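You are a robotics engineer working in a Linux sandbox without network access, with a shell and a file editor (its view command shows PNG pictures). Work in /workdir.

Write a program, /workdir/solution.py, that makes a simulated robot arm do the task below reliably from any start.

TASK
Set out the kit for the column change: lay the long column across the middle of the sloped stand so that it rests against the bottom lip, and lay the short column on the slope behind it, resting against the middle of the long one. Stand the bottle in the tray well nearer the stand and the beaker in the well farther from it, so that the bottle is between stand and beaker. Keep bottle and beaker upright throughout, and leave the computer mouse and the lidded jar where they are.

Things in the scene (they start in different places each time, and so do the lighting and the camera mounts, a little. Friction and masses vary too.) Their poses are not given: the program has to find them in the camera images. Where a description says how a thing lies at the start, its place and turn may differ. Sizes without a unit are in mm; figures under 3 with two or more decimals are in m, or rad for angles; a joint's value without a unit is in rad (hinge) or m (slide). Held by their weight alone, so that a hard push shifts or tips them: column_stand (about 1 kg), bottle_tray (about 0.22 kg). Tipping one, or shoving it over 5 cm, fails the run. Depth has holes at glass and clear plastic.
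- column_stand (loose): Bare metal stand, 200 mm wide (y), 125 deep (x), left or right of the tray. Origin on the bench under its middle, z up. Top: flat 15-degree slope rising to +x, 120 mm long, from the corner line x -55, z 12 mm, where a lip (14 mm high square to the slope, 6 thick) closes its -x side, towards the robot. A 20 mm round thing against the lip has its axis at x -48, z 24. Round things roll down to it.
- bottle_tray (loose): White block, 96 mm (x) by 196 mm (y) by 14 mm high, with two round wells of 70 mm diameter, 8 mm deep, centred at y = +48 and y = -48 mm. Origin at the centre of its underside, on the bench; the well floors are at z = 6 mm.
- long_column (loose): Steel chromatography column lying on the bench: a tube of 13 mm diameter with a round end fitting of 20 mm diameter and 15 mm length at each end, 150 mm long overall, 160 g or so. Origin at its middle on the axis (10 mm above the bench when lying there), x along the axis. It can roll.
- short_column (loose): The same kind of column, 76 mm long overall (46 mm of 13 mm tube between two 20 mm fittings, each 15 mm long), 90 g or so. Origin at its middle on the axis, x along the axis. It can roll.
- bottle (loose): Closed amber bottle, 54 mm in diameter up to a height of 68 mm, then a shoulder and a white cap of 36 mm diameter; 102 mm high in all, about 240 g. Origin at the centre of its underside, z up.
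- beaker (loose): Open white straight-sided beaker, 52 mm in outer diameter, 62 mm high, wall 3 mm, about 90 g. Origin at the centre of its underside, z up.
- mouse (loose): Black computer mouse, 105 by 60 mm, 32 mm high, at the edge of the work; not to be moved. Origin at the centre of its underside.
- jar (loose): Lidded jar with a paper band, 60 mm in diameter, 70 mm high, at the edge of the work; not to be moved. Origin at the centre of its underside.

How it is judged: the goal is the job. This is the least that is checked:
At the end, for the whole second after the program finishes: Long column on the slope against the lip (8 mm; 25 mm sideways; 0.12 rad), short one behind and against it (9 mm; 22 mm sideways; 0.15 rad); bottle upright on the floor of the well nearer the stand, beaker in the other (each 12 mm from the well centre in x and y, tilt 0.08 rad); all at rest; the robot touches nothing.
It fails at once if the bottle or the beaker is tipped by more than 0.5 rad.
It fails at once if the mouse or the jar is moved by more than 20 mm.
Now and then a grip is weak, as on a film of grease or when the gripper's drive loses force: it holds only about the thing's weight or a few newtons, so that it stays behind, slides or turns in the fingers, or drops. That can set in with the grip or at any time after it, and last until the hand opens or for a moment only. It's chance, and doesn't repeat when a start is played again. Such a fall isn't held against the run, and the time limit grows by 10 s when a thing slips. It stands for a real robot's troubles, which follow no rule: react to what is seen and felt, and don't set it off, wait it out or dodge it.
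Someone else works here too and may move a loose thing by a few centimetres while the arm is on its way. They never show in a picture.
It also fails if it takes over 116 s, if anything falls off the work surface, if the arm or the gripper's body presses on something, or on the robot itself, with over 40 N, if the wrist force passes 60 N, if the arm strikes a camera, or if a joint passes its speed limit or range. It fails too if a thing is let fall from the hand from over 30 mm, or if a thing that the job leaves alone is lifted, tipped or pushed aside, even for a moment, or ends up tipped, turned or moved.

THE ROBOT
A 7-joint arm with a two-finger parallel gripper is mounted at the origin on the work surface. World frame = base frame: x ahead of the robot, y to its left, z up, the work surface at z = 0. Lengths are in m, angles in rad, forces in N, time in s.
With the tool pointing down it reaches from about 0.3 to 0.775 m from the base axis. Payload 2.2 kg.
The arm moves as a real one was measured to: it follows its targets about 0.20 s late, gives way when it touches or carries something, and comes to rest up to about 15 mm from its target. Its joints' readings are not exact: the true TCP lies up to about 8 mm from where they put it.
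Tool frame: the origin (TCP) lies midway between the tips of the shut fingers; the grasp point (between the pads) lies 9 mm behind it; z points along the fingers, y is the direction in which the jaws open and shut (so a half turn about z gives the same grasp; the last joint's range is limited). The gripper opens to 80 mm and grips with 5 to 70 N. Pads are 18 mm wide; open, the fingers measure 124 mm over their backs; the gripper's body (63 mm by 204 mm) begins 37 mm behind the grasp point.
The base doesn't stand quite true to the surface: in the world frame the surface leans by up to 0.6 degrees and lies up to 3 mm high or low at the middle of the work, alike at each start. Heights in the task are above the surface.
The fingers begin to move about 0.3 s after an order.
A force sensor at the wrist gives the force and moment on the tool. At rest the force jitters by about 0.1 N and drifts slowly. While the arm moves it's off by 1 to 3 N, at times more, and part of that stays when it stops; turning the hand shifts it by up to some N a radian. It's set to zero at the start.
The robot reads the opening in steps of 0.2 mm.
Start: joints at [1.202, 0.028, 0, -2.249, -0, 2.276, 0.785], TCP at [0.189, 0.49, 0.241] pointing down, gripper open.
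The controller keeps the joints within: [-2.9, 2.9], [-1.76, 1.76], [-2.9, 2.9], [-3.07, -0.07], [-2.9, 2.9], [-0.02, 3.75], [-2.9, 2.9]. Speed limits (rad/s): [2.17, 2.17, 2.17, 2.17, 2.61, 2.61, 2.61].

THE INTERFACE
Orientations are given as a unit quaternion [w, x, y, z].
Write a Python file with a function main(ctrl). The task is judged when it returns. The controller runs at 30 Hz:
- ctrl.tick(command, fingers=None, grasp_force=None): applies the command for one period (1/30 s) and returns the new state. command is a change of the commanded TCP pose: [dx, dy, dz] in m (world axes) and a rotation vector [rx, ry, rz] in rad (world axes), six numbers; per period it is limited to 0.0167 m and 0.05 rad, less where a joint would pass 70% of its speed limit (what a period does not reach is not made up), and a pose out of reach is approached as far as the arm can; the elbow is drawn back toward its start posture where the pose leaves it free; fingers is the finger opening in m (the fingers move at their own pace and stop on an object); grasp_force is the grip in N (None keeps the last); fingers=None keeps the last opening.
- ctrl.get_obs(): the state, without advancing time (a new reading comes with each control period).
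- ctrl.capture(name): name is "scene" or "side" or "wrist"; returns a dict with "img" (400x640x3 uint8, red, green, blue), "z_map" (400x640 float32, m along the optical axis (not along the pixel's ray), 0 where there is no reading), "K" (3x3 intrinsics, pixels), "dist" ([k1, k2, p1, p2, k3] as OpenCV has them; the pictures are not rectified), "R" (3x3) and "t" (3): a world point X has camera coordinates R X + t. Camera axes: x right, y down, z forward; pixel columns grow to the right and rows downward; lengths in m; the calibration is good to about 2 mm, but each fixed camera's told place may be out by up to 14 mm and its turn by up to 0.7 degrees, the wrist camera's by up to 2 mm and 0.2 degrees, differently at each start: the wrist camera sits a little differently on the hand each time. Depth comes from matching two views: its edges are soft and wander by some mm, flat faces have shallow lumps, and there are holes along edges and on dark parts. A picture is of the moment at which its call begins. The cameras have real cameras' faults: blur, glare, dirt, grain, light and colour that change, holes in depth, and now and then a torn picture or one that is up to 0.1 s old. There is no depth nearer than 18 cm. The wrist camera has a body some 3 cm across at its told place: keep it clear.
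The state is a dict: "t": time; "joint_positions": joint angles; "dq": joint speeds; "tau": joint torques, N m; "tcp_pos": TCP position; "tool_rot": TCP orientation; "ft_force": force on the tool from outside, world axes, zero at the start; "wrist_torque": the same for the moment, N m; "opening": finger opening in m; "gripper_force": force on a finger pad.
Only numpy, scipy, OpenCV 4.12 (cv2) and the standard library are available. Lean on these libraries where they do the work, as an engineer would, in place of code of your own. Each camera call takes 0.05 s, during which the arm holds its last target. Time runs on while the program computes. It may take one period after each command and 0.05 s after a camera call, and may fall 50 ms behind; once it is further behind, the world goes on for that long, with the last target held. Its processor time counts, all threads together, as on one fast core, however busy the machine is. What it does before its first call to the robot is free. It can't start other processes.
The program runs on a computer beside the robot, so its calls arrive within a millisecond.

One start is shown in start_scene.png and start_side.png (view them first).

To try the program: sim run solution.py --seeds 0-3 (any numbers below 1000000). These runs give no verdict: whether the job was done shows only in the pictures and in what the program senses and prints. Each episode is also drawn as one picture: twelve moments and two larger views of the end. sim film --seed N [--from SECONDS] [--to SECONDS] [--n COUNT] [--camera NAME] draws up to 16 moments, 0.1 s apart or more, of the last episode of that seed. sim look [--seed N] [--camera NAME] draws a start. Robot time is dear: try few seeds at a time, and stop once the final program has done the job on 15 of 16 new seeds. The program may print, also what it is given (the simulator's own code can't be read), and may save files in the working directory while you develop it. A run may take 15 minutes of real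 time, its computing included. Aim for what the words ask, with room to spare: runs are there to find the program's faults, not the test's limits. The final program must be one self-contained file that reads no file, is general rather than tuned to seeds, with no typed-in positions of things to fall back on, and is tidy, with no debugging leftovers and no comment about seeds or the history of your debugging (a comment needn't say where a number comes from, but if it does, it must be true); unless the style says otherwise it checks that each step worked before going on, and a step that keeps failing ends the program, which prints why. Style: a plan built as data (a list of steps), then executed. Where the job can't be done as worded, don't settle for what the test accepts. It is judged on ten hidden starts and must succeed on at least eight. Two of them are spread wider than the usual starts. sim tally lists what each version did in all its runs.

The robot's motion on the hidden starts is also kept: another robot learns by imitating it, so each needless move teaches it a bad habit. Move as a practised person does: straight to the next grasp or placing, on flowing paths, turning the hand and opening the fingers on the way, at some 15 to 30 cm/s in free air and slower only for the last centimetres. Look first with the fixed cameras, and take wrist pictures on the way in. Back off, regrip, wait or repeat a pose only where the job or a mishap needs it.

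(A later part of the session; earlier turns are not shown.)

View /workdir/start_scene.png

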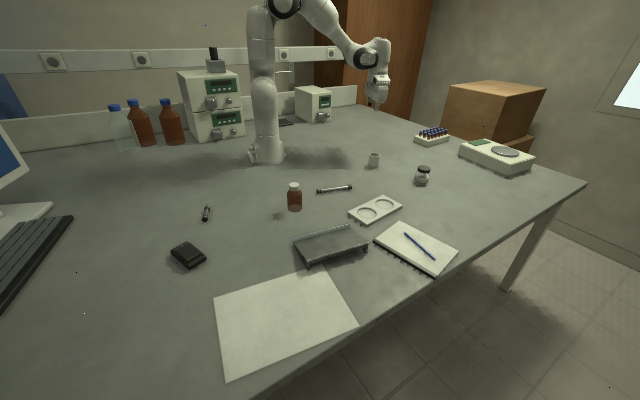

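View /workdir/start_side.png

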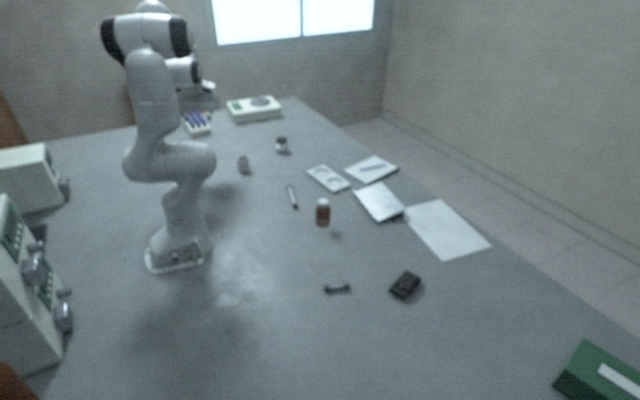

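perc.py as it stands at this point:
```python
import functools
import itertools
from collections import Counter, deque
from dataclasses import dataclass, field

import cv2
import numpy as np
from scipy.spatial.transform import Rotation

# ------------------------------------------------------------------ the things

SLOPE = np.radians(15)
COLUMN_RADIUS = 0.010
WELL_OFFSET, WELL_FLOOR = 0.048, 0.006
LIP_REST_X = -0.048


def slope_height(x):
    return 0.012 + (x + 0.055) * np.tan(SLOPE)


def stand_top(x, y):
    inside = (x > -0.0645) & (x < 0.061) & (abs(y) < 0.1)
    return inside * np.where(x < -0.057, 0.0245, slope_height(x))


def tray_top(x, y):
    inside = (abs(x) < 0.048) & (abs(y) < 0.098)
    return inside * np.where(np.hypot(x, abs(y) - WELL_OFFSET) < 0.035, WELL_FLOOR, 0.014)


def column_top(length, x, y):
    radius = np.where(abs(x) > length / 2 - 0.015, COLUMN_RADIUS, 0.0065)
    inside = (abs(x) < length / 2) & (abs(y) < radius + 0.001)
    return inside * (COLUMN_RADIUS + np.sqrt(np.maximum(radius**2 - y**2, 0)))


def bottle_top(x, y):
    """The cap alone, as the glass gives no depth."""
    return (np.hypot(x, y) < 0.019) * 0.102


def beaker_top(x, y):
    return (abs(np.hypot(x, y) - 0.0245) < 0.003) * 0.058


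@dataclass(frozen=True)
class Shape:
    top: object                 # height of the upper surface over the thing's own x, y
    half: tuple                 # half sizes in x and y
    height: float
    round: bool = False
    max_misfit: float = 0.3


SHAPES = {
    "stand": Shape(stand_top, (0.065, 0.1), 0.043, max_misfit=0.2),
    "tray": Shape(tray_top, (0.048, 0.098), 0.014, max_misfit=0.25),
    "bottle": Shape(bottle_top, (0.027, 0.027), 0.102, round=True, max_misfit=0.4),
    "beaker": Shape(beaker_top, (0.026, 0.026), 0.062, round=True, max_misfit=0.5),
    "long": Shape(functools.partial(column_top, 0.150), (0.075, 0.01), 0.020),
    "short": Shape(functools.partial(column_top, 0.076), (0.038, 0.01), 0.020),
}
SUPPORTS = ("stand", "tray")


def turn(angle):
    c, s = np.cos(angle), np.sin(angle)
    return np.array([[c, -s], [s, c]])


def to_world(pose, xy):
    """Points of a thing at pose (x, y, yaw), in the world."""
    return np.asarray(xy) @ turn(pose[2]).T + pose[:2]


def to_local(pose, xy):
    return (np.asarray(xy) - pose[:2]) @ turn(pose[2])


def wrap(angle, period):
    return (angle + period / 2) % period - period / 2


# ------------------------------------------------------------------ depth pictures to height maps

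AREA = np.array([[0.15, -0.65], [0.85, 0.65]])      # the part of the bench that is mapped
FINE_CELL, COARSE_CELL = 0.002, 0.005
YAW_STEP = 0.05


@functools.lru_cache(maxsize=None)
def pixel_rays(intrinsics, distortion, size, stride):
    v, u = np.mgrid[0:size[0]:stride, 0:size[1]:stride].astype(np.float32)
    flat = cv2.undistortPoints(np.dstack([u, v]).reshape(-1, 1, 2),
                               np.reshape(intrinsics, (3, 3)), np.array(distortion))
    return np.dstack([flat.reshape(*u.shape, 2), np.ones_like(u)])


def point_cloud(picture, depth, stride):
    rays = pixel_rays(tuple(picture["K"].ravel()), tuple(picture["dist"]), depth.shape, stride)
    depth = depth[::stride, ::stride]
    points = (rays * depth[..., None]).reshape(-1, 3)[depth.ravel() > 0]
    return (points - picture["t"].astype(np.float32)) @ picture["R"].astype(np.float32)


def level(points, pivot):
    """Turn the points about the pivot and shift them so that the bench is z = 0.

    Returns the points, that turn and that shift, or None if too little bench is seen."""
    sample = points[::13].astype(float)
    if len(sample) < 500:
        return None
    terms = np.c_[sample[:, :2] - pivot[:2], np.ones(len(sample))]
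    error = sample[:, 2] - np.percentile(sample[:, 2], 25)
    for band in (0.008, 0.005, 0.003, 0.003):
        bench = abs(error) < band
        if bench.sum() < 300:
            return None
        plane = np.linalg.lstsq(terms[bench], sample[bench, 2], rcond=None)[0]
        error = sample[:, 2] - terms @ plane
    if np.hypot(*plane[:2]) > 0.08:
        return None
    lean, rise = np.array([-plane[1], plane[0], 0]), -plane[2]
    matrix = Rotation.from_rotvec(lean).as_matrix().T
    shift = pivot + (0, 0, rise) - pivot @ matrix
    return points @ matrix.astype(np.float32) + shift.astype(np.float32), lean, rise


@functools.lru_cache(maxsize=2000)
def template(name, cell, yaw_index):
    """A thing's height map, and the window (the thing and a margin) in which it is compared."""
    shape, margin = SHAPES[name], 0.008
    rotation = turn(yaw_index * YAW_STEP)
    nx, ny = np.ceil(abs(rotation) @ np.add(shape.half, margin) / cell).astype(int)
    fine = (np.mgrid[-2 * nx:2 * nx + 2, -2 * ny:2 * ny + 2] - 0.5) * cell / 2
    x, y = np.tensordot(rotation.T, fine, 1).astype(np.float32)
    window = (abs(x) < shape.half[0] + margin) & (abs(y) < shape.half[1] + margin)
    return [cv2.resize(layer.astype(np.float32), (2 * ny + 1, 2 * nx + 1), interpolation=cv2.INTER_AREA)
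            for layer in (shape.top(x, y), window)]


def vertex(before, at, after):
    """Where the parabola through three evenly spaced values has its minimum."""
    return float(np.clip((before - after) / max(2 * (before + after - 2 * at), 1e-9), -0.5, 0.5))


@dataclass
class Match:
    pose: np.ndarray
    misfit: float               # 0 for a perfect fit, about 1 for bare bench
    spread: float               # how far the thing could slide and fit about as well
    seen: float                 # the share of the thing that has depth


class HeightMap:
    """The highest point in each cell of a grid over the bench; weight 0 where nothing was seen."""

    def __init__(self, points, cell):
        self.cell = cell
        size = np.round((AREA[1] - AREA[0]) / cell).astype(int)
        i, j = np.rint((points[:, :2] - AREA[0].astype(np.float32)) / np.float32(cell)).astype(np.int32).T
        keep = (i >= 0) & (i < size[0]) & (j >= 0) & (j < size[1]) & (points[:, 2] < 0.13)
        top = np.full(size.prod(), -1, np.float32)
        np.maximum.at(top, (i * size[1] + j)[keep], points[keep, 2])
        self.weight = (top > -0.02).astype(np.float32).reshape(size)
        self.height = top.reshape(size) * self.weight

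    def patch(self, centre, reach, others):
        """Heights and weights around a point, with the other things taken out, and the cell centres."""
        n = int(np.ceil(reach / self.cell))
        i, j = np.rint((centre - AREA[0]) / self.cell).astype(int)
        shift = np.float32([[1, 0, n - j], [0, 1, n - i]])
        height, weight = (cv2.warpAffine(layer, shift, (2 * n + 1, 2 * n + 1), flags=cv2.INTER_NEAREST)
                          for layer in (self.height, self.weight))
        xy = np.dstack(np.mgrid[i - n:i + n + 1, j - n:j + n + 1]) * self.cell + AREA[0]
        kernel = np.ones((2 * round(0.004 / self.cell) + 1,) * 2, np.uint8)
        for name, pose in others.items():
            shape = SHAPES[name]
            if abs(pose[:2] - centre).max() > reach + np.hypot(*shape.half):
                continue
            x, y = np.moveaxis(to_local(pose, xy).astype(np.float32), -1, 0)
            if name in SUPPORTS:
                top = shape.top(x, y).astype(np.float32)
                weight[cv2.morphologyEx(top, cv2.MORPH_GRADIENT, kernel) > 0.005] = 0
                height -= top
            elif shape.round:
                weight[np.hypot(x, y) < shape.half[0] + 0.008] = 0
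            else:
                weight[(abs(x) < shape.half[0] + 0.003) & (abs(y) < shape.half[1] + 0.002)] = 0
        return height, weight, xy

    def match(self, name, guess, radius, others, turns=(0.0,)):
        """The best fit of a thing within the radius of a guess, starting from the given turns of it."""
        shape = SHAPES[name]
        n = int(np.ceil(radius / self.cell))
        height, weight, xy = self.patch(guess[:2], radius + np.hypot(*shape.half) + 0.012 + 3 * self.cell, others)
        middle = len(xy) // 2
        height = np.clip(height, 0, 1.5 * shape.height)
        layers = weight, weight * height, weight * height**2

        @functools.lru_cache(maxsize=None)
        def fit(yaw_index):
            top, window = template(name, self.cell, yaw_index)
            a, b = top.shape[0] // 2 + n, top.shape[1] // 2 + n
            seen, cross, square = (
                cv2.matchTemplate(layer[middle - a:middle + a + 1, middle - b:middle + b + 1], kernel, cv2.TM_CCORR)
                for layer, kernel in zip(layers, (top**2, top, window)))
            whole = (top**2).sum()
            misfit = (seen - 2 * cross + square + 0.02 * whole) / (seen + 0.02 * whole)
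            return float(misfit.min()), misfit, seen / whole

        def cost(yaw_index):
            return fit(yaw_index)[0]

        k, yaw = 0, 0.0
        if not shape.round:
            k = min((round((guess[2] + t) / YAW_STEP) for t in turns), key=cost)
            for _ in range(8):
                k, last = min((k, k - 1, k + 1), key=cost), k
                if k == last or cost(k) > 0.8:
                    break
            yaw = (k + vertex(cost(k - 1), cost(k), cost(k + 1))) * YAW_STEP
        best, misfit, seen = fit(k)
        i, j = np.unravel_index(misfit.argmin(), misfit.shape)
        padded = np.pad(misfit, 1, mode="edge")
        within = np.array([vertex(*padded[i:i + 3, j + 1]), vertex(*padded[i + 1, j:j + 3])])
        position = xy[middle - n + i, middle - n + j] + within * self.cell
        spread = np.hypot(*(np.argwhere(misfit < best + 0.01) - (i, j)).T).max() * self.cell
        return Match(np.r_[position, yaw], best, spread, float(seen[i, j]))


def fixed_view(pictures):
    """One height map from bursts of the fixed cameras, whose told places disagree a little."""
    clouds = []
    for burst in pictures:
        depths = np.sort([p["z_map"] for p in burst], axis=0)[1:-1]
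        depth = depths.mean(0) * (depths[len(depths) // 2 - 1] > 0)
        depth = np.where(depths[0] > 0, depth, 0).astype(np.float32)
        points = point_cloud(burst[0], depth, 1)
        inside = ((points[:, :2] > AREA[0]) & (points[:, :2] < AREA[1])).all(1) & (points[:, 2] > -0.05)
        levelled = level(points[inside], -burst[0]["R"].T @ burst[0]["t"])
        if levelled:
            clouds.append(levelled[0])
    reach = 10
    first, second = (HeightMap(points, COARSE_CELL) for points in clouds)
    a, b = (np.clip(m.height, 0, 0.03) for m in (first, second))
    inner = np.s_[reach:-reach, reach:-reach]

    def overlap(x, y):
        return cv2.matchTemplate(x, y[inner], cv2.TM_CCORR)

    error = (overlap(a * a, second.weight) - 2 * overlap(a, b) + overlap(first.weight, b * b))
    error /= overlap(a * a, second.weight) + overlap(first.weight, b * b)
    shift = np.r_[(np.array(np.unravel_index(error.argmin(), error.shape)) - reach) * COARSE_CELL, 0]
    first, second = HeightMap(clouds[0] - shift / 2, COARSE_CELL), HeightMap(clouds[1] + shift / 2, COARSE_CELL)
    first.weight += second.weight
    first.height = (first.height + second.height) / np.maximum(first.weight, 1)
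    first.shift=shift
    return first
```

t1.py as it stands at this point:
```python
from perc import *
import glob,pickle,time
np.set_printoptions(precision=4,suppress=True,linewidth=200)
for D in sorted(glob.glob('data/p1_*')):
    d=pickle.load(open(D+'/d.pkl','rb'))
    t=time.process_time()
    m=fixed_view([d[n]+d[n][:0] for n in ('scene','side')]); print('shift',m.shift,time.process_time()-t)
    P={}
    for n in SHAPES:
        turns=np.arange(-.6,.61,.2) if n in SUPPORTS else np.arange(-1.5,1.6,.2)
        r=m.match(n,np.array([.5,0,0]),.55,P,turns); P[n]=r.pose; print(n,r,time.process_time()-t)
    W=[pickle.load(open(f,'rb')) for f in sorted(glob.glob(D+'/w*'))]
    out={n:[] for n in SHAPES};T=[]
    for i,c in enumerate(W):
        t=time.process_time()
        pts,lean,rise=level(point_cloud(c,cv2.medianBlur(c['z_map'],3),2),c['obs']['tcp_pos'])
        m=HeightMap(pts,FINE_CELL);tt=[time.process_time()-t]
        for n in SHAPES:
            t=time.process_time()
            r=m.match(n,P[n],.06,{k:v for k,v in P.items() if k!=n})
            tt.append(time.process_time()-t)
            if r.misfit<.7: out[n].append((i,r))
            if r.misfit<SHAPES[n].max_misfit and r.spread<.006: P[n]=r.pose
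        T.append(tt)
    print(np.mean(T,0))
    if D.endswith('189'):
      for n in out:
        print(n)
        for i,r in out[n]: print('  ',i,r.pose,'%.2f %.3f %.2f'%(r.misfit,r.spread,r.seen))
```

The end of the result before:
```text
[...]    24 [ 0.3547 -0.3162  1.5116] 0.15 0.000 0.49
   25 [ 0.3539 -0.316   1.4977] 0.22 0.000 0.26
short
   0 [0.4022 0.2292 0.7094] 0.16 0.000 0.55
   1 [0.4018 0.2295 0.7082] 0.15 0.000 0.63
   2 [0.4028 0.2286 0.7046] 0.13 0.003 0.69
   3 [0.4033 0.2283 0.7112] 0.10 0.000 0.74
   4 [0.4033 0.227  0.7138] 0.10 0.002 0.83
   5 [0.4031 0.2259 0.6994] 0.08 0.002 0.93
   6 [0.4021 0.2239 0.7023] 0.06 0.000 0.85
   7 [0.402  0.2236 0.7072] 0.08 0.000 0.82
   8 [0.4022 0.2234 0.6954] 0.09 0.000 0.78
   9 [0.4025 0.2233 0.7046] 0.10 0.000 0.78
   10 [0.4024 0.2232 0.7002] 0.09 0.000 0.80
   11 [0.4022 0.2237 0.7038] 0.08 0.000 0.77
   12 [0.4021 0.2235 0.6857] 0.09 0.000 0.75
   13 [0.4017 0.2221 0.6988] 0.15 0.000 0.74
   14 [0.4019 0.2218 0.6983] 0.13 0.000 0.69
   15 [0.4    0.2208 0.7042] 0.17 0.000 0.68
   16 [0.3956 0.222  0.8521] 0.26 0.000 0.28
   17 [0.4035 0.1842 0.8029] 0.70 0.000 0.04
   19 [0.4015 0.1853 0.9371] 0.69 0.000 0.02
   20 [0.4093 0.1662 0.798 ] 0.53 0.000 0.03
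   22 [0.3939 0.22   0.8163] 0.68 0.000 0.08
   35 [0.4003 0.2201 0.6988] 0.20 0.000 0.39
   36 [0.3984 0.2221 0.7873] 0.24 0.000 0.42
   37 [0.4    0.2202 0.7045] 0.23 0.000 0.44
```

```bash
cd /workdir; python3 - <<'E'
s=open('perc.py').read()
head=s[:s.index("@functools.lru_cache(maxsize=None)\ndef pixel_rays")]
head=head.replace('''    round: bool = False
    max_misfit: float = 0.3
''','''    outline: tuple              # lowest and highest height of the outline seen from above
    max_misfit: float
    round: bool = False
''')
head=head[:head.index("SHAPES = {")]+'''SHAPES = {
    "stand": Shape(stand_top, (0.065, 0.1), 0.043, (0.022, 0.043), 0.2),
    "tray": Shape(tray_top, (0.048, 0.098), 0.014, (0.014, 0.014), 0.2),
    "bottle": Shape(bottle_top, (0.027, 0.027), 0.102, (0.102, 0.102), 0.3, round=True),
    "beaker": Shape(beaker_top, (0.026, 0.026), 0.062, (0.060, 0.060), 0.5, round=True),
    "long": Shape(functools.partial(column_top, 0.150), (0.075, 0.01), 0.020, (0.013, 0.013), 0.3),
    "short": Shape(functools.partial(column_top, 0.076), (0.038, 0.01), 0.020, (0.013, 0.013), 0.3),
}
'''+head[head.index("SUPPORTS ="):]
body='''@functools.lru_cache(maxsize=None)
def pixel_rays(intrinsics, distortion, size, stride):
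    v, u = np.mgrid[0:size[0]:stride, 0:size[1]:stride].astype(np.float32)
    flat = cv2.undistortPoints(np.dstack([u, v]).reshape(-1, 1, 2),
                               np.reshape(intrinsics, (3, 3)), np.array(distortion))
    return np.dstack([flat.reshape(*u.shape, 2), np.ones_like(u)])


def fit_bench(points, origin):
    """Slopes of the bench and its height at the origin, or None if too little of it is seen."""
    if len(points) < 500:
        return None
    terms = np.c_[points[:, :2] - origin, np.ones(len(points))]
    error = points[:, 2] - np.percentile(points[:, 2], 25)
    for band in (0.008, 0.005, 0.003, 0.003):
        bench = abs(error) < band
        if bench.sum() < 300:
            return None
        plane = np.linalg.lstsq(terms[bench], points[bench, 2], rcond=None)[0]
        error = points[:, 2] - terms @ plane
    return plane if np.hypot(*plane[:2]) < 0.08 else None


def in_area(points):
    x, y = points[..., 0], points[..., 1]
    return (x > AREA[0, 0]) & (x < AREA[1, 0]) & (y > AREA[0, 1]) & (y < AREA[1, 1])


class NoBench(Exception):
    """A picture shows too little of the bench to be levelled."""


class View:
    """A depth picture, turned about a pivot and shifted so that the bench in it is z = 0."""

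    def __init__(self, picture, depth, pivot, cell, stride=1, shift=(0, 0)):
        self.K, self.dist, self.cell, self.stride = picture["K"], picture["dist"], cell, stride
        rays = pixel_rays(tuple(self.K.ravel()), tuple(self.dist), depth.shape, stride)
        self.depth = depth[::stride, ::stride]
        local = rays * self.depth[..., None]
        eye = -picture["R"].T @ picture["t"]
        sample = local[::3, ::3][self.depth[::3, ::3] > 0] @ picture["R"] + eye
        plane = fit_bench(sample[in_area(sample) & (sample[:, 2] > -0.06)], pivot[:2])
        if plane is None:
            raise NoBench
        self.lean, self.rise = np.array([-plane[1], plane[0], 0]), -plane[2]
        upright = Rotation.from_rotvec(self.lean).as_matrix()
        self.axes = upright @ picture["R"].T
        self.eye = upright @ (eye - pivot) + pivot + (*shift, self.rise)
        points = cv2.transform(local, np.c_[self.axes, self.eye])
        self.heights = np.where(self.depth > 0, points[..., 2], 1).astype(np.float32)
        self.points = points[(self.heights > -0.02) & (self.heights < 0.13) & in_area(points)]
        size = np.rint((AREA[1] - AREA[0]) / cell).astype(int) + 1
        i, j = np.rint((self.points[:, :2] - AREA[0]) / cell).astype(int).T
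        top = np.full(size.prod(), -1, np.float32)
        np.maximum.at(top, i * size[1] + j, self.points[:, 2])
        top = top.reshape(size)
        self.top = np.where(top > -1, top, cv2.dilate(top, None))

    def pixels(self, points):
        """Where points lie in the (thinned) picture."""
        local = cv2.transform(points.astype(np.float32), np.c_[self.axes.T, -self.axes.T @ self.eye])
        x, y = (local[..., k] / np.maximum(local[..., 2], 0.01) for k in (0, 1))
        r2 = np.minimum(x * x + y * y, 2)
        k1, k2, _, _, k3 = map(float, self.dist)
        scale = (1 + r2 * (k1 + r2 * (k2 + r2 * k3))) / self.stride
        return [(v * scale * self.K[k, k] + self.K[k, 2] / self.stride).astype(np.float32)
                for k, v in enumerate((x, y))]

    def surface(self, xy, outline):
        """Heights over a grid, and which of them are known.

        The shadow behind an edge is known to be low wherever the camera sees past the
        height of the outline."""
        i, j = np.rint((xy[0, 0] - AREA[0]) / self.cell)
        top = cv2.warpAffine(self.top, np.float32([[1, 0, -j], [0, 1, -i]]), outline.shape[::-1],
                             flags=cv2.INTER_NEAREST, borderValue=-1)
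        beyond = cv2.remap(self.heights, *self.pixels(np.dstack([xy, outline])), cv2.INTER_NEAREST, borderValue=1)
        low = beyond < outline - np.maximum(0.004, 0.12 * outline)
        return np.maximum(np.where(low, np.minimum(top, beyond), top), 0), (top > -1) | low


@functools.lru_cache(maxsize=2000)
def template(name, cell, yaw_index):
    """A thing's height map, and the window (the thing and a margin) in which it is compared."""
    shape, margin = SHAPES[name], 0.008
    rotation = turn(yaw_index * YAW_STEP)
    nx, ny = np.ceil(abs(rotation) @ np.add(shape.half, margin) / cell).astype(int)
    fine = (np.mgrid[-2 * nx:2 * nx + 2, -2 * ny:2 * ny + 2] - 0.5) * cell / 2
    x, y = np.tensordot(rotation.T, fine, 1).astype(np.float32)
    top = shape.top(x, y)
    if name == "beaker" and cell == COARSE_CELL:        # from afar its wall smears over its mouth
        top = (np.hypot(x, y) < 0.027) * 0.056
    window = (abs(x) < shape.half[0] + margin) & (abs(y) < shape.half[1] + margin)
    return [cv2.resize(layer.astype(np.float32), (2 * ny + 1, 2 * nx + 1), interpolation=cv2.INTER_AREA)
            for layer in (top, window)]


def backdrop(xy, cell, others):
    """The height of the stand and the tray over a grid, and the cells that other things leave clear."""
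    support, clear = np.zeros(xy.shape[:2], np.float32), np.ones(xy.shape[:2], bool)
    for name, pose in others.items():
        shape = SHAPES[name]
        reach = np.hypot(*shape.half) + 0.01
        low, high = (np.maximum((pose[:2] + d - xy[0, 0]) / cell, 0).astype(int) for d in (-reach, reach))
        part = np.s_[low[0]:high[0], low[1]:high[1]]
        if not support[part].size:
            continue
        x, y = np.moveaxis(to_local(pose, xy[part]), -1, 0)
        if name in SUPPORTS:
            support[part] += shape.top(x, y)
        elif shape.round:
            clear[part] &= np.hypot(x, y) > shape.half[0] + 0.008
        else:
            clear[part] &= (abs(x) > shape.half[0] + 0.003) | (abs(y) > shape.half[1] + 0.002)
    kernel = np.ones((2 * round(0.004 / cell) + 1,) * 2, np.uint8)
    return support, clear & (cv2.morphologyEx(support, cv2.MORPH_GRADIENT, kernel) < 0.005)


def vertex(before, at, after):
    """Where the parabola through three evenly spaced values has its minimum."""
    return float(np.clip((before - after) / max(2 * (before + after - 2 * at), 1e-9), -0.5, 0.5))


@dataclass
class Match:
    pose: np.ndarray
    misfit: float               # 0 for a perfect fit, about 1 for bare bench
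    spread: float               # how far the thing could slide and fit about as well
    seen: float                 # the share of the thing that is in sight


def match(views, name, guess, radius, others, turns=(0.0,)):
    """The best fit of a thing within the radius of a guess, starting from the given turns of it."""
    shape, cell = SHAPES[name], views[0].cell
    n = int(np.ceil(radius / cell))
    middle = n + int(np.hypot(*np.add(shape.half, 0.008)) / cell) + 2
    centre = np.rint((guess[:2] - AREA[0]) / cell) * cell + AREA[0]
    xy = np.dstack(np.mgrid[-middle:middle + 1, -middle:middle + 1]) * cell + centre
    support, clear = backdrop(xy, cell, others)
    outline = support + np.clip(slope_height(to_local(guess, xy)[..., 0]), *shape.outline)
    layers = np.zeros((3, *support.shape), np.float32)
    for view in views:
        height, known = view.surface(xy, outline)
        height = np.clip(height - support, 0, 1.5 * shape.height)
        layers += (known & clear) * np.float32([np.ones_like(height), height, height**2]) / len(views)

    @functools.lru_cache(maxsize=None)
    def fit(yaw_index):
        top, window = template(name, cell, yaw_index)
        a, b = top.shape[0] // 2 + n, top.shape[1] // 2 + n
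        seen, cross, square = (
            cv2.matchTemplate(layer[middle - a:middle + a + 1, middle - b:middle + b + 1], kernel, cv2.TM_CCORR)
            for layer, kernel in zip(layers, (top**2, top, window)))
        whole = (top**2).sum()
        misfit = (seen - 2 * cross + square + 0.02 * whole) / (seen + 0.02 * whole)
        return float(misfit.min()), misfit, seen / whole

    def cost(yaw_index):
        return fit(yaw_index)[0]

    k, yaw = 0, 0.0
    if not shape.round:
        k = min((round((guess[2] + t) / YAW_STEP) for t in turns), key=cost)
        for _ in range(8):
            k, last = min((k, k - 1, k + 1), key=cost), k
            if k == last or cost(k) > 0.8:
                break
        yaw = (k + vertex(cost(k - 1), cost(k), cost(k + 1))) * YAW_STEP
    best, misfit, seen = fit(k)
    i, j = np.unravel_index(misfit.argmin(), misfit.shape)
    padded = np.pad(misfit, 1, mode="edge")
    within = np.array([vertex(*padded[i:i + 3, j + 1]), vertex(*padded[i + 1, j:j + 3])])
    position = centre + (within + (i - n, j - n)) * cell
    spread = np.hypot(*(np.argwhere(misfit < best + 0.01) - (i, j)).T).max() * cell
    return Match(np.r_[position, yaw], best, spread, float(seen[i, j]))


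def fixed_views(bursts):
    """Views from bursts of the two fixed cameras, each shifted half way to agree with the other."""
    def view(burst, depth, shift=(0, 0)):
        return View(burst[0], depth, -burst[0]["R"].T @ burst[0]["t"], COARSE_CELL, shift=shift)

    depths = []
    for burst in bursts:
        middling = np.sort([picture["z_map"] for picture in burst], axis=0)[1:-1]
        depths.append(middling.mean(0) * (middling[0] > 0))
    tops = [view(burst, depth).top for burst, depth in zip(bursts, depths)]
    (a, b), (known_a, known_b) = np.clip(tops, 0, 0.03), np.float32(np.array(tops) > -1)
    reach = 10

    def overlap(x, y):
        return cv2.matchTemplate(x, y[reach:-reach, reach:-reach], cv2.TM_CCORR)

    likeness = overlap(a, b) / (overlap(a * a, known_b) + overlap(known_a, b * b))
    shift = (np.array(np.unravel_index(likeness.argmax(), likeness.shape)) - reach) * COARSE_CELL
    return [view(burst, depth, shift * part) for burst, depth, part in zip(bursts, depths, (-0.5, 0.5))]
'''
open('perc.py','w').write(head+body)
s=open('t1.py').read()
s=s.replace("m=fixed_view([d[n]+d[n][:0] for n in ('scene','side')]); print('shift',m.shift,time.process_time()-t)","m=fixed_views([d[n] for n in ('scene','side')]); print(time.process_time()-t)")
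s=s.replace("m.match(","match(m,").replace("        pts,lean,rise=level(point_cloud(c,cv2.medianBlur(c['z_map'],3),2),c['obs']['tcp_pos'])\n","").replace("m=HeightMap(pts,FINE_CELL)","m=[View(c,cv2.medianBlur(c['z_map'],3),c['obs']['tcp_pos'],FINE_CELL,2)]")
open('t1.py','w').write(s)
E
export OPENBLAS_NUM_THREADS=1 OPENCV_FOR_THREADS_NUM=1; python3 t1.py
```

```text
0.09292144600000002
stand Match(pose=array([ 0.6863, -0.21  , -0.0379]), misfit=0.18119743466377258, spread=np.float64(0.005), seen=0.9999999403953552) 0.120205077
tray Match(pose=array([ 0.65  ,  0.2908, -0.2295]), misfit=0.24187001585960388, spread=np.float64(0.0), seen=1.0000001192092896) 0.14661953700000002
bottle Match(pose=array([0.494 , 0.0263, 0.    ]), misfit=0.5798110365867615, spread=np.float64(0.005), seen=0.9999999403953552) 0.152284719
beaker Match(pose=array([ 0.5554, -0.1547,  0.    ]), misfit=0.26982972025871277, spread=np.float64(0.0), seen=0.9999998807907104) 0.15804865100000004
long Match(pose=array([ 0.6139, -0.2257,  1.5099]), misfit=0.28725123405456543, spread=np.float64(0.0), seen=0.5690984725952148) 0.17930921900000002
short Match(pose=array([0.3737, 0.3493, 1.1213]), misfit=0.44288185238838196, spread=np.float64(0.0), seen=0.9999999403953552) 0.202828218
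[0.0041 0.0105 0.0102 0.0013 0.0012 0.0029 0.0015]
0.05482659099999987
stand Match(pose=array([ 0.6097,  0.2436, -0.0249]), misfit=0.20269997417926788, spread=np.float64(0.005), seen=1.0) 0.0795311299999999
tray Match(pose=array([ 0.5285, -0.2417, -0.1007]), misfit=0.25587430596351624, spread=np.float64(0.005), seen=1.0) 0.10569256999999999
bottle Match(pose=array([ 0.3059, -0.3512,  0.    ]), misfit=0.6971305012702942, spread=np.float64(0.0), seen=1.0000001192092896) 0.11067969199999994
beaker Match(pose=array([0.3491, 0.2713, 0.    ]), misfit=0.28072550892829895, spread=np.float64(0.0), seen=1.0) 0.11547362399999983
long Match(pose=array([0.445 , 0.1349, 1.2345]), misfit=0.3355497717857361, spread=np.float64(0.0), seen=1.0000001192092896) 0.13685037199999983
short Match(pose=array([ 0.426 , -0.0533, -0.5295]), misfit=0.36014673113822937, spread=np.float64(0.0), seen=1.0000001192092896) 0.15883056099999981
[0.0041 0.0108 0.0093 0.0013 0.0011 0.0061 0.0018]
0.048988978999999766
stand Match(pose=array([ 0.6005,  0.0936, -0.1964]), misfit=0.20179331302642822, spread=np.float64(0.005), seen=1.0) 0.07649083000000001
tray Match(pose=array([ 0.607 , -0.271 , -0.1429]), misfit=0.18742157518863678, spread=np.float64(0.005), seen=0.9999999403953552) 0.10143308899999992
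bottle Match(pose=array([ 0.4889, -0.1547,  0.    ]), misfit=0.5293219685554504, spread=np.float64(0.0), seen=1.0000001192092896) 0.10673554099999993
beaker Match(pose=array([0.4302, 0.0935, 0.    ]), misfit=0.24024517834186554, spread=np.float64(0.0), seen=1.0) 0.11243586299999997
long Match(pose=array([ 0.3453, -0.3111,  1.5341]), misfit=0.4133974015712738, spread=np.float64(0.0), seen=0.9999999403953552) 0.1333283810000001
short Match(pose=array([0.3904, 0.2254, 0.6942]), misfit=0.3672254979610443, spread=np.float64(0.0), seen=0.9999999403953552) 0.1562359299999998
[0.0045 0.0127 0.0108 0.0016 0.0013 0.0029 0.0018]
stand
   5 [ 0.6116  0.1021 -0.1714] 0.15 0.004 0.16
   6 [ 0.61    0.0971 -0.1857] 0.05 0.004 0.49
   7 [ 0.6102  0.0967 -0.1799] 0.06 0.003 0.70
   8 [ 0.6092  0.0968 -0.17  ] 0.06 0.003 0.74
   9 [ 0.6095  0.0971 -0.1722] 0.06 0.003 0.74
   10 [ 0.6104  0.0964 -0.1754] 0.06 0.003 0.73
   11 [ 0.6104  0.0965 -0.177 ] 0.06 0.003 0.73
   12 [ 0.6102  0.0963 -0.1767] 0.06 0.002 0.67
   13 [ 0.6086  0.096  -0.1835] 0.05 0.002 0.57
   14 [ 0.6076  0.0951 -0.1814] 0.05 0.003 0.53
   15 [ 0.6062  0.0942 -0.1746] 0.05 0.002 0.58
   16 [ 0.6063  0.0939 -0.1878] 0.05 0.002 0.46
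   17 [ 0.6037  0.093  -0.1698] 0.11 0.002 0.26
   18 [ 0.6056  0.0935 -0.1805] 0.16 0.002 0.18
   19 [ 0.6059  0.0934 -0.1835] 0.15 0.000 0.19
   20 [ 0.6057  0.0934 -0.1835] 0.14 0.000 0.19
   21 [ 0.6029  0.0924 -0.1732] 0.14 0.002 0.21
   22 [ 0.6062  0.0934 -0.1814] 0.14 0.002 0.21
   23 [ 0.6056  0.0931 -0.1771] 0.12 0.002 0.26
   24 [ 0.6032  0.0923 -0.1584] 0.07 0.003 0.44
   25 [ 0.6039  0.0921 -0.1713] 0.29 0.000 0.20
   26 [ 0.6052  0.0916 -0.204 ] 0.23 0.004 0.12
   27 [ 0.6064  0.0922 -0.1842] 0.32 0.010 0.12
   28 [ 0.6015  0.0935 -0.1845] 0.32 0.004 0.14
   29 [ 0.6024  0.0925 -0.1703] 0.31 0.004 0.14
   30 [ 0.6025  0.0938 -0.1784] 0.30 0.004 0.15
   31 [ 0.6014  0.0931 -0.1736] 0.15 0.004 0.19
   32 [ 0.6063  0.0932 -0.1809] 0.13 0.003 0.36
   33 [ 0.6076  0.0941 -0.1777] 0.06 0.002 0.63
   34 [ 0.6072  0.0964 -0.1824] 0.06 0.003 0.78
   35 [ 0.6074  0.0977 -0.1802] 0.05 0.004 0.76
   36 [ 0.6071  0.0966 -0.1803] 0.06 0.003 0.73
   37 [ 0.6071  0.0966 -0.1811] 0.06 0.003 0.73
tray
   14 [ 0.6157 -0.2719 -0.1459] 0.13 0.000 0.16
   15 [ 0.6147 -0.2734 -0.1354] 0.08 0.003 0.36
   16 [ 0.6139 -0.2739 -0.1384] 0.07 0.000 0.45
   17 [ 0.6133 -0.274  -0.1422] 0.06 0.002 0.49
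   18 [ 0.6131 -0.2743 -0.1386] 0.07 0.002 0.52
   19 [ 0.6132 -0.2742 -0.138 ] 0.07 0.002 0.53
   20 [ 0.6131 -0.2741 -0.1392] 0.07 0.002 0.53
   21 [ 0.6131 -0.2741 -0.1387] 0.07 0.002 0.53
   22 [ 0.6132 -0.2742 -0.1381] 0.07 0.002 0.50
   23 [ 0.6133 -0.274  -0.1409] 0.08 0.000 0.39
   24 [ 0.6125 -0.2739 -0.1357] 0.09 0.000 0.30
   25 [ 0.6125 -0.274  -0.1354] 0.10 0.000 0.28
   26 [ 0.6123 -0.2737 -0.1398] 0.09 0.000 0.27
   27 [ 0.6121 -0.2738 -0.1384] 0.08 0.000 0.28
   28 [ 0.6122 -0.2737 -0.1385] 0.09 0.000 0.28
   29 [ 0.6122 -0.2739 -0.1376] 0.09 0.000 0.28
   30 [ 0.6122 -0.2738 -0.1425] 0.09 0.000 0.27
   31 [ 0.6122 -0.2736 -0.132 ] 0.11 0.000 0.22
bottle
   14 [ 0.5    -0.1551  0.    ] 0.12 0.002 1.00
   15 [ 0.5   -0.156  0.   ] 0.12 0.000 1.00
   16 [ 0.5    -0.1576  0.    ] 0.11 0.000 1.00
   17 [ 0.499  -0.1594  0.    ] 0.12 0.002 1.00
   18 [ 0.4989 -0.1594  0.    ] 0.12 0.002 1.00
   19 [ 0.4985 -0.1597  0.    ] 0.11 0.000 1.00
   20 [ 0.4982 -0.1597  0.    ] 0.12 0.000 1.00
   21 [ 0.4984 -0.1595  0.    ] 0.12 0.000 1.00
   22 [ 0.4981 -0.1597  0.    ] 0.11 0.000 1.00
   23 [ 0.4983 -0.1595  0.    ] 0.12 0.000 1.00
   24 [ 0.4984 -0.16    0.    ] 0.11 0.000 1.00
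   25 [ 0.4984 -0.1601  0.    ] 0.12 0.000 0.92
   26 [ 0.4568 -0.1081  0.    ] 0.62 0.002 0.47
beaker
   3 [0.4451 0.0944 0.    ] 0.42 0.002 0.36
   4 [0.445 0.093 0.   ] 0.67 0.002 0.99
   5 [0.4449 0.092  0.    ] 0.45 0.002 1.00
   6 [0.4443 0.0911 0.    ] 0.41 0.000 1.00
   7 [0.4442 0.0901 0.    ] 0.32 0.000 1.00
   8 [0.444 0.09  0.   ] 0.33 0.000 1.00
   9 [0.4442 0.0903 0.    ] 0.42 0.000 1.00
   10 [0.444 0.09  0.   ] 0.35 0.000 1.00
   11 [0.4441 0.0901 0.    ] 0.36 0.000 1.00
   12 [0.4438 0.0898 0.    ] 0.29 0.000 1.00
   13 [0.4434 0.0893 0.    ] 0.32 0.000 1.00
   14 [0.4426 0.0889 0.    ] 0.40 0.002 1.00
   15 [0.442  0.0881 0.    ] 0.56 0.000 1.00
   16 [0.4407 0.0879 0.    ] 0.63 0.000 1.00
   21 [0.4067 0.149  0.    ] 0.62 0.002 0.20
   23 [0.4404 0.0846 0.    ] 0.49 0.000 0.21
   24 [0.441  0.0889 0.    ] 0.49 0.002 0.36
   28 [0.3855 0.0403 0.    ] 0.64 0.002 0.05
   30 [0.4037 0.027  0.    ] 0.67 0.000 0.12
   31 [0.3924 0.0416 0.    ] 0.54 0.002 0.11
   32 [0.4395 0.0861 0.    ] 0.43 0.000 0.26
   33 [0.4424 0.0886 0.    ] 0.63 0.000 0.69
   34 [0.4421 0.0884 0.    ] 0.46 0.000 1.00
   35 [0.4423 0.0889 0.    ] 0.35 0.000 1.00
   36 [0.4424 0.0888 0.    ] 0.32 0.000 1.00
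   37 [0.4425 0.0888 0.    ] 0.33 0.000 0.99
long
   14 [ 0.3562 -0.314   1.503 ] 0.16 0.000 0.40
   15 [ 0.3563 -0.315   1.5058] 0.15 0.002 0.76
   16 [ 0.3557 -0.316   1.5365] 0.15 0.000 0.99
   17 [ 0.3552 -0.3163  1.5327] 0.15 0.000 1.00
   18 [ 0.3547 -0.3173  1.528 ] 0.16 0.002 0.99
   19 [ 0.3547 -0.3176  1.5304] 0.14 0.002 1.00
   20 [ 0.3547 -0.3169  1.5323] 0.15 0.002 0.99
   21 [ 0.3546 -0.3174  1.5297] 0.13 0.002 0.99
   22 [ 0.3548 -0.3167  1.5312] 0.14 0.002 1.00
   23 [ 0.3551 -0.3173  1.5282] 0.13 0.002 1.00
   24 [ 0.3546 -0.3163  1.5167] 0.13 0.000 0.67
   25 [ 0.3499 -0.3164  1.4437] 0.25 0.000 0.30
short
   0 [0.4017 0.2281 0.7176] 0.18 0.000 0.80
   1 [0.4016 0.2284 0.724 ] 0.18 0.000 0.87
   2 [0.403  0.2285 0.7006] 0.11 0.002 0.97
   3 [0.4032 0.228  0.7012] 0.09 0.000 1.00
   4 [0.4026 0.2259 0.7036] 0.11 0.000 1.00
   5 [0.4019 0.2249 0.7037] 0.10 0.003 1.00
   6 [0.4021 0.2234 0.7048] 0.08 0.000 1.00
   7 [0.4009 0.222  0.7147] 0.12 0.003 1.00
   8 [0.4022 0.223  0.7029] 0.11 0.003 1.00
   9 [0.4012 0.2228 0.7088] 0.11 0.002 1.00
   10 [0.4009 0.2217 0.7139] 0.11 0.002 1.00
   11 [0.4023 0.223  0.709 ] 0.12 0.003 1.00
   12 [0.4011 0.2227 0.6904] 0.12 0.002 1.00
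   13 [0.4013 0.2218 0.705 ] 0.16 0.003 1.00
   14 [0.4015 0.2217 0.7054] 0.12 0.000 0.97
   15 [0.3999 0.2205 0.7002] 0.14 0.000 0.99
   16 [0.3979 0.2198 0.7143] 0.31 0.000 0.48
   18 [0.4158 0.1726 0.7038] 0.45 0.000 0.04
   20 [0.4123 0.1613 0.6097] 0.60 0.000 0.19
   21 [0.4042 0.2001 1.119 ] 0.52 0.000 0.05
   22 [0.3955 0.2173 0.6844] 0.63 0.000 0.16
   23 [0.4122 0.1733 0.6332] 0.68 0.000 0.07
   33 [0.3891 0.1634 0.8982] 0.70 0.003 0.07
   35 [0.3955 0.2166 0.6575] 0.41 0.000 0.55
   36 [0.3999 0.2202 0.6619] 0.28 0.000 0.56
   37 [0.3995 0.2199 0.6673] 0.18 0.000 0.56
```

```bash
cd /workdir; cat > probe2.py <<'E'
import pickle,time
def main(ctrl):
    d={'scene':[],'side':[]}
    for _ in range(5):
        for n in d: d[n].append(ctrl.capture(n))
    f='data/f_%d.pkl'%time.time_ns()
    pickle.dump(d,open(f,'wb')); print(f)
E
sim run probe2.py --seeds 10-25 | grep -E "^seed .*ran|data/" | paste - - | awk '{gsub(":","",$2); system("mv "$NF" data/fix_"$2".pkl")}'; ls data
cat > t2.py <<'E'
from perc import *
import glob,pickle
D='data/p1_1799214175998972189'
W=[pickle.load(open(f,'rb')) for f in sorted(glob.glob(D+'/w*'))]
xy=np.dstack(np.mgrid[-25:26,-25:26])*.002+(.444,.09)
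rows=[]
for z in (.06,.045,.03):
  r=[]
  for i in (4,5,7,9,12,15,16,34,37):
    c=W[i];v=View(c,cv2.medianBlur(c['z_map'],3),c['obs']['tcp_pos'],FINE_CELL,2)
    h,k=v.surface(xy,np.full(xy.shape[:2],z))
    im=cv2.applyColorMap((np.clip(h/.07,0,1)*255).astype(np.uint8),cv2.COLORMAP_TURBO); im[~k]=255
    r.append(cv2.resize(im,None,fx=3,fy=3,interpolation=0))
  rows.append(np.hstack(r))
cv2.imwrite('pics/a.png',np.vstack(rows))
E
python3 t2.py
```

View /workdir/pics/a.png

```text
fix_10.pkl
fix_11.pkl
fix_12.pkl
fix_13.pkl
fix_14.pkl
fix_15.pkl
fix_16.pkl
fix_17.pkl
fix_18.pkl
fix_19.pkl
fix_20.pkl
fix_21.pkl
fix_22.pkl
fix_23.pkl
fix_24.pkl
fix_25.pkl
p0_1799213994727359413.pkl
p1_1799214175050902850
p1_1799214175996608247
p1_1799214175998972189
```

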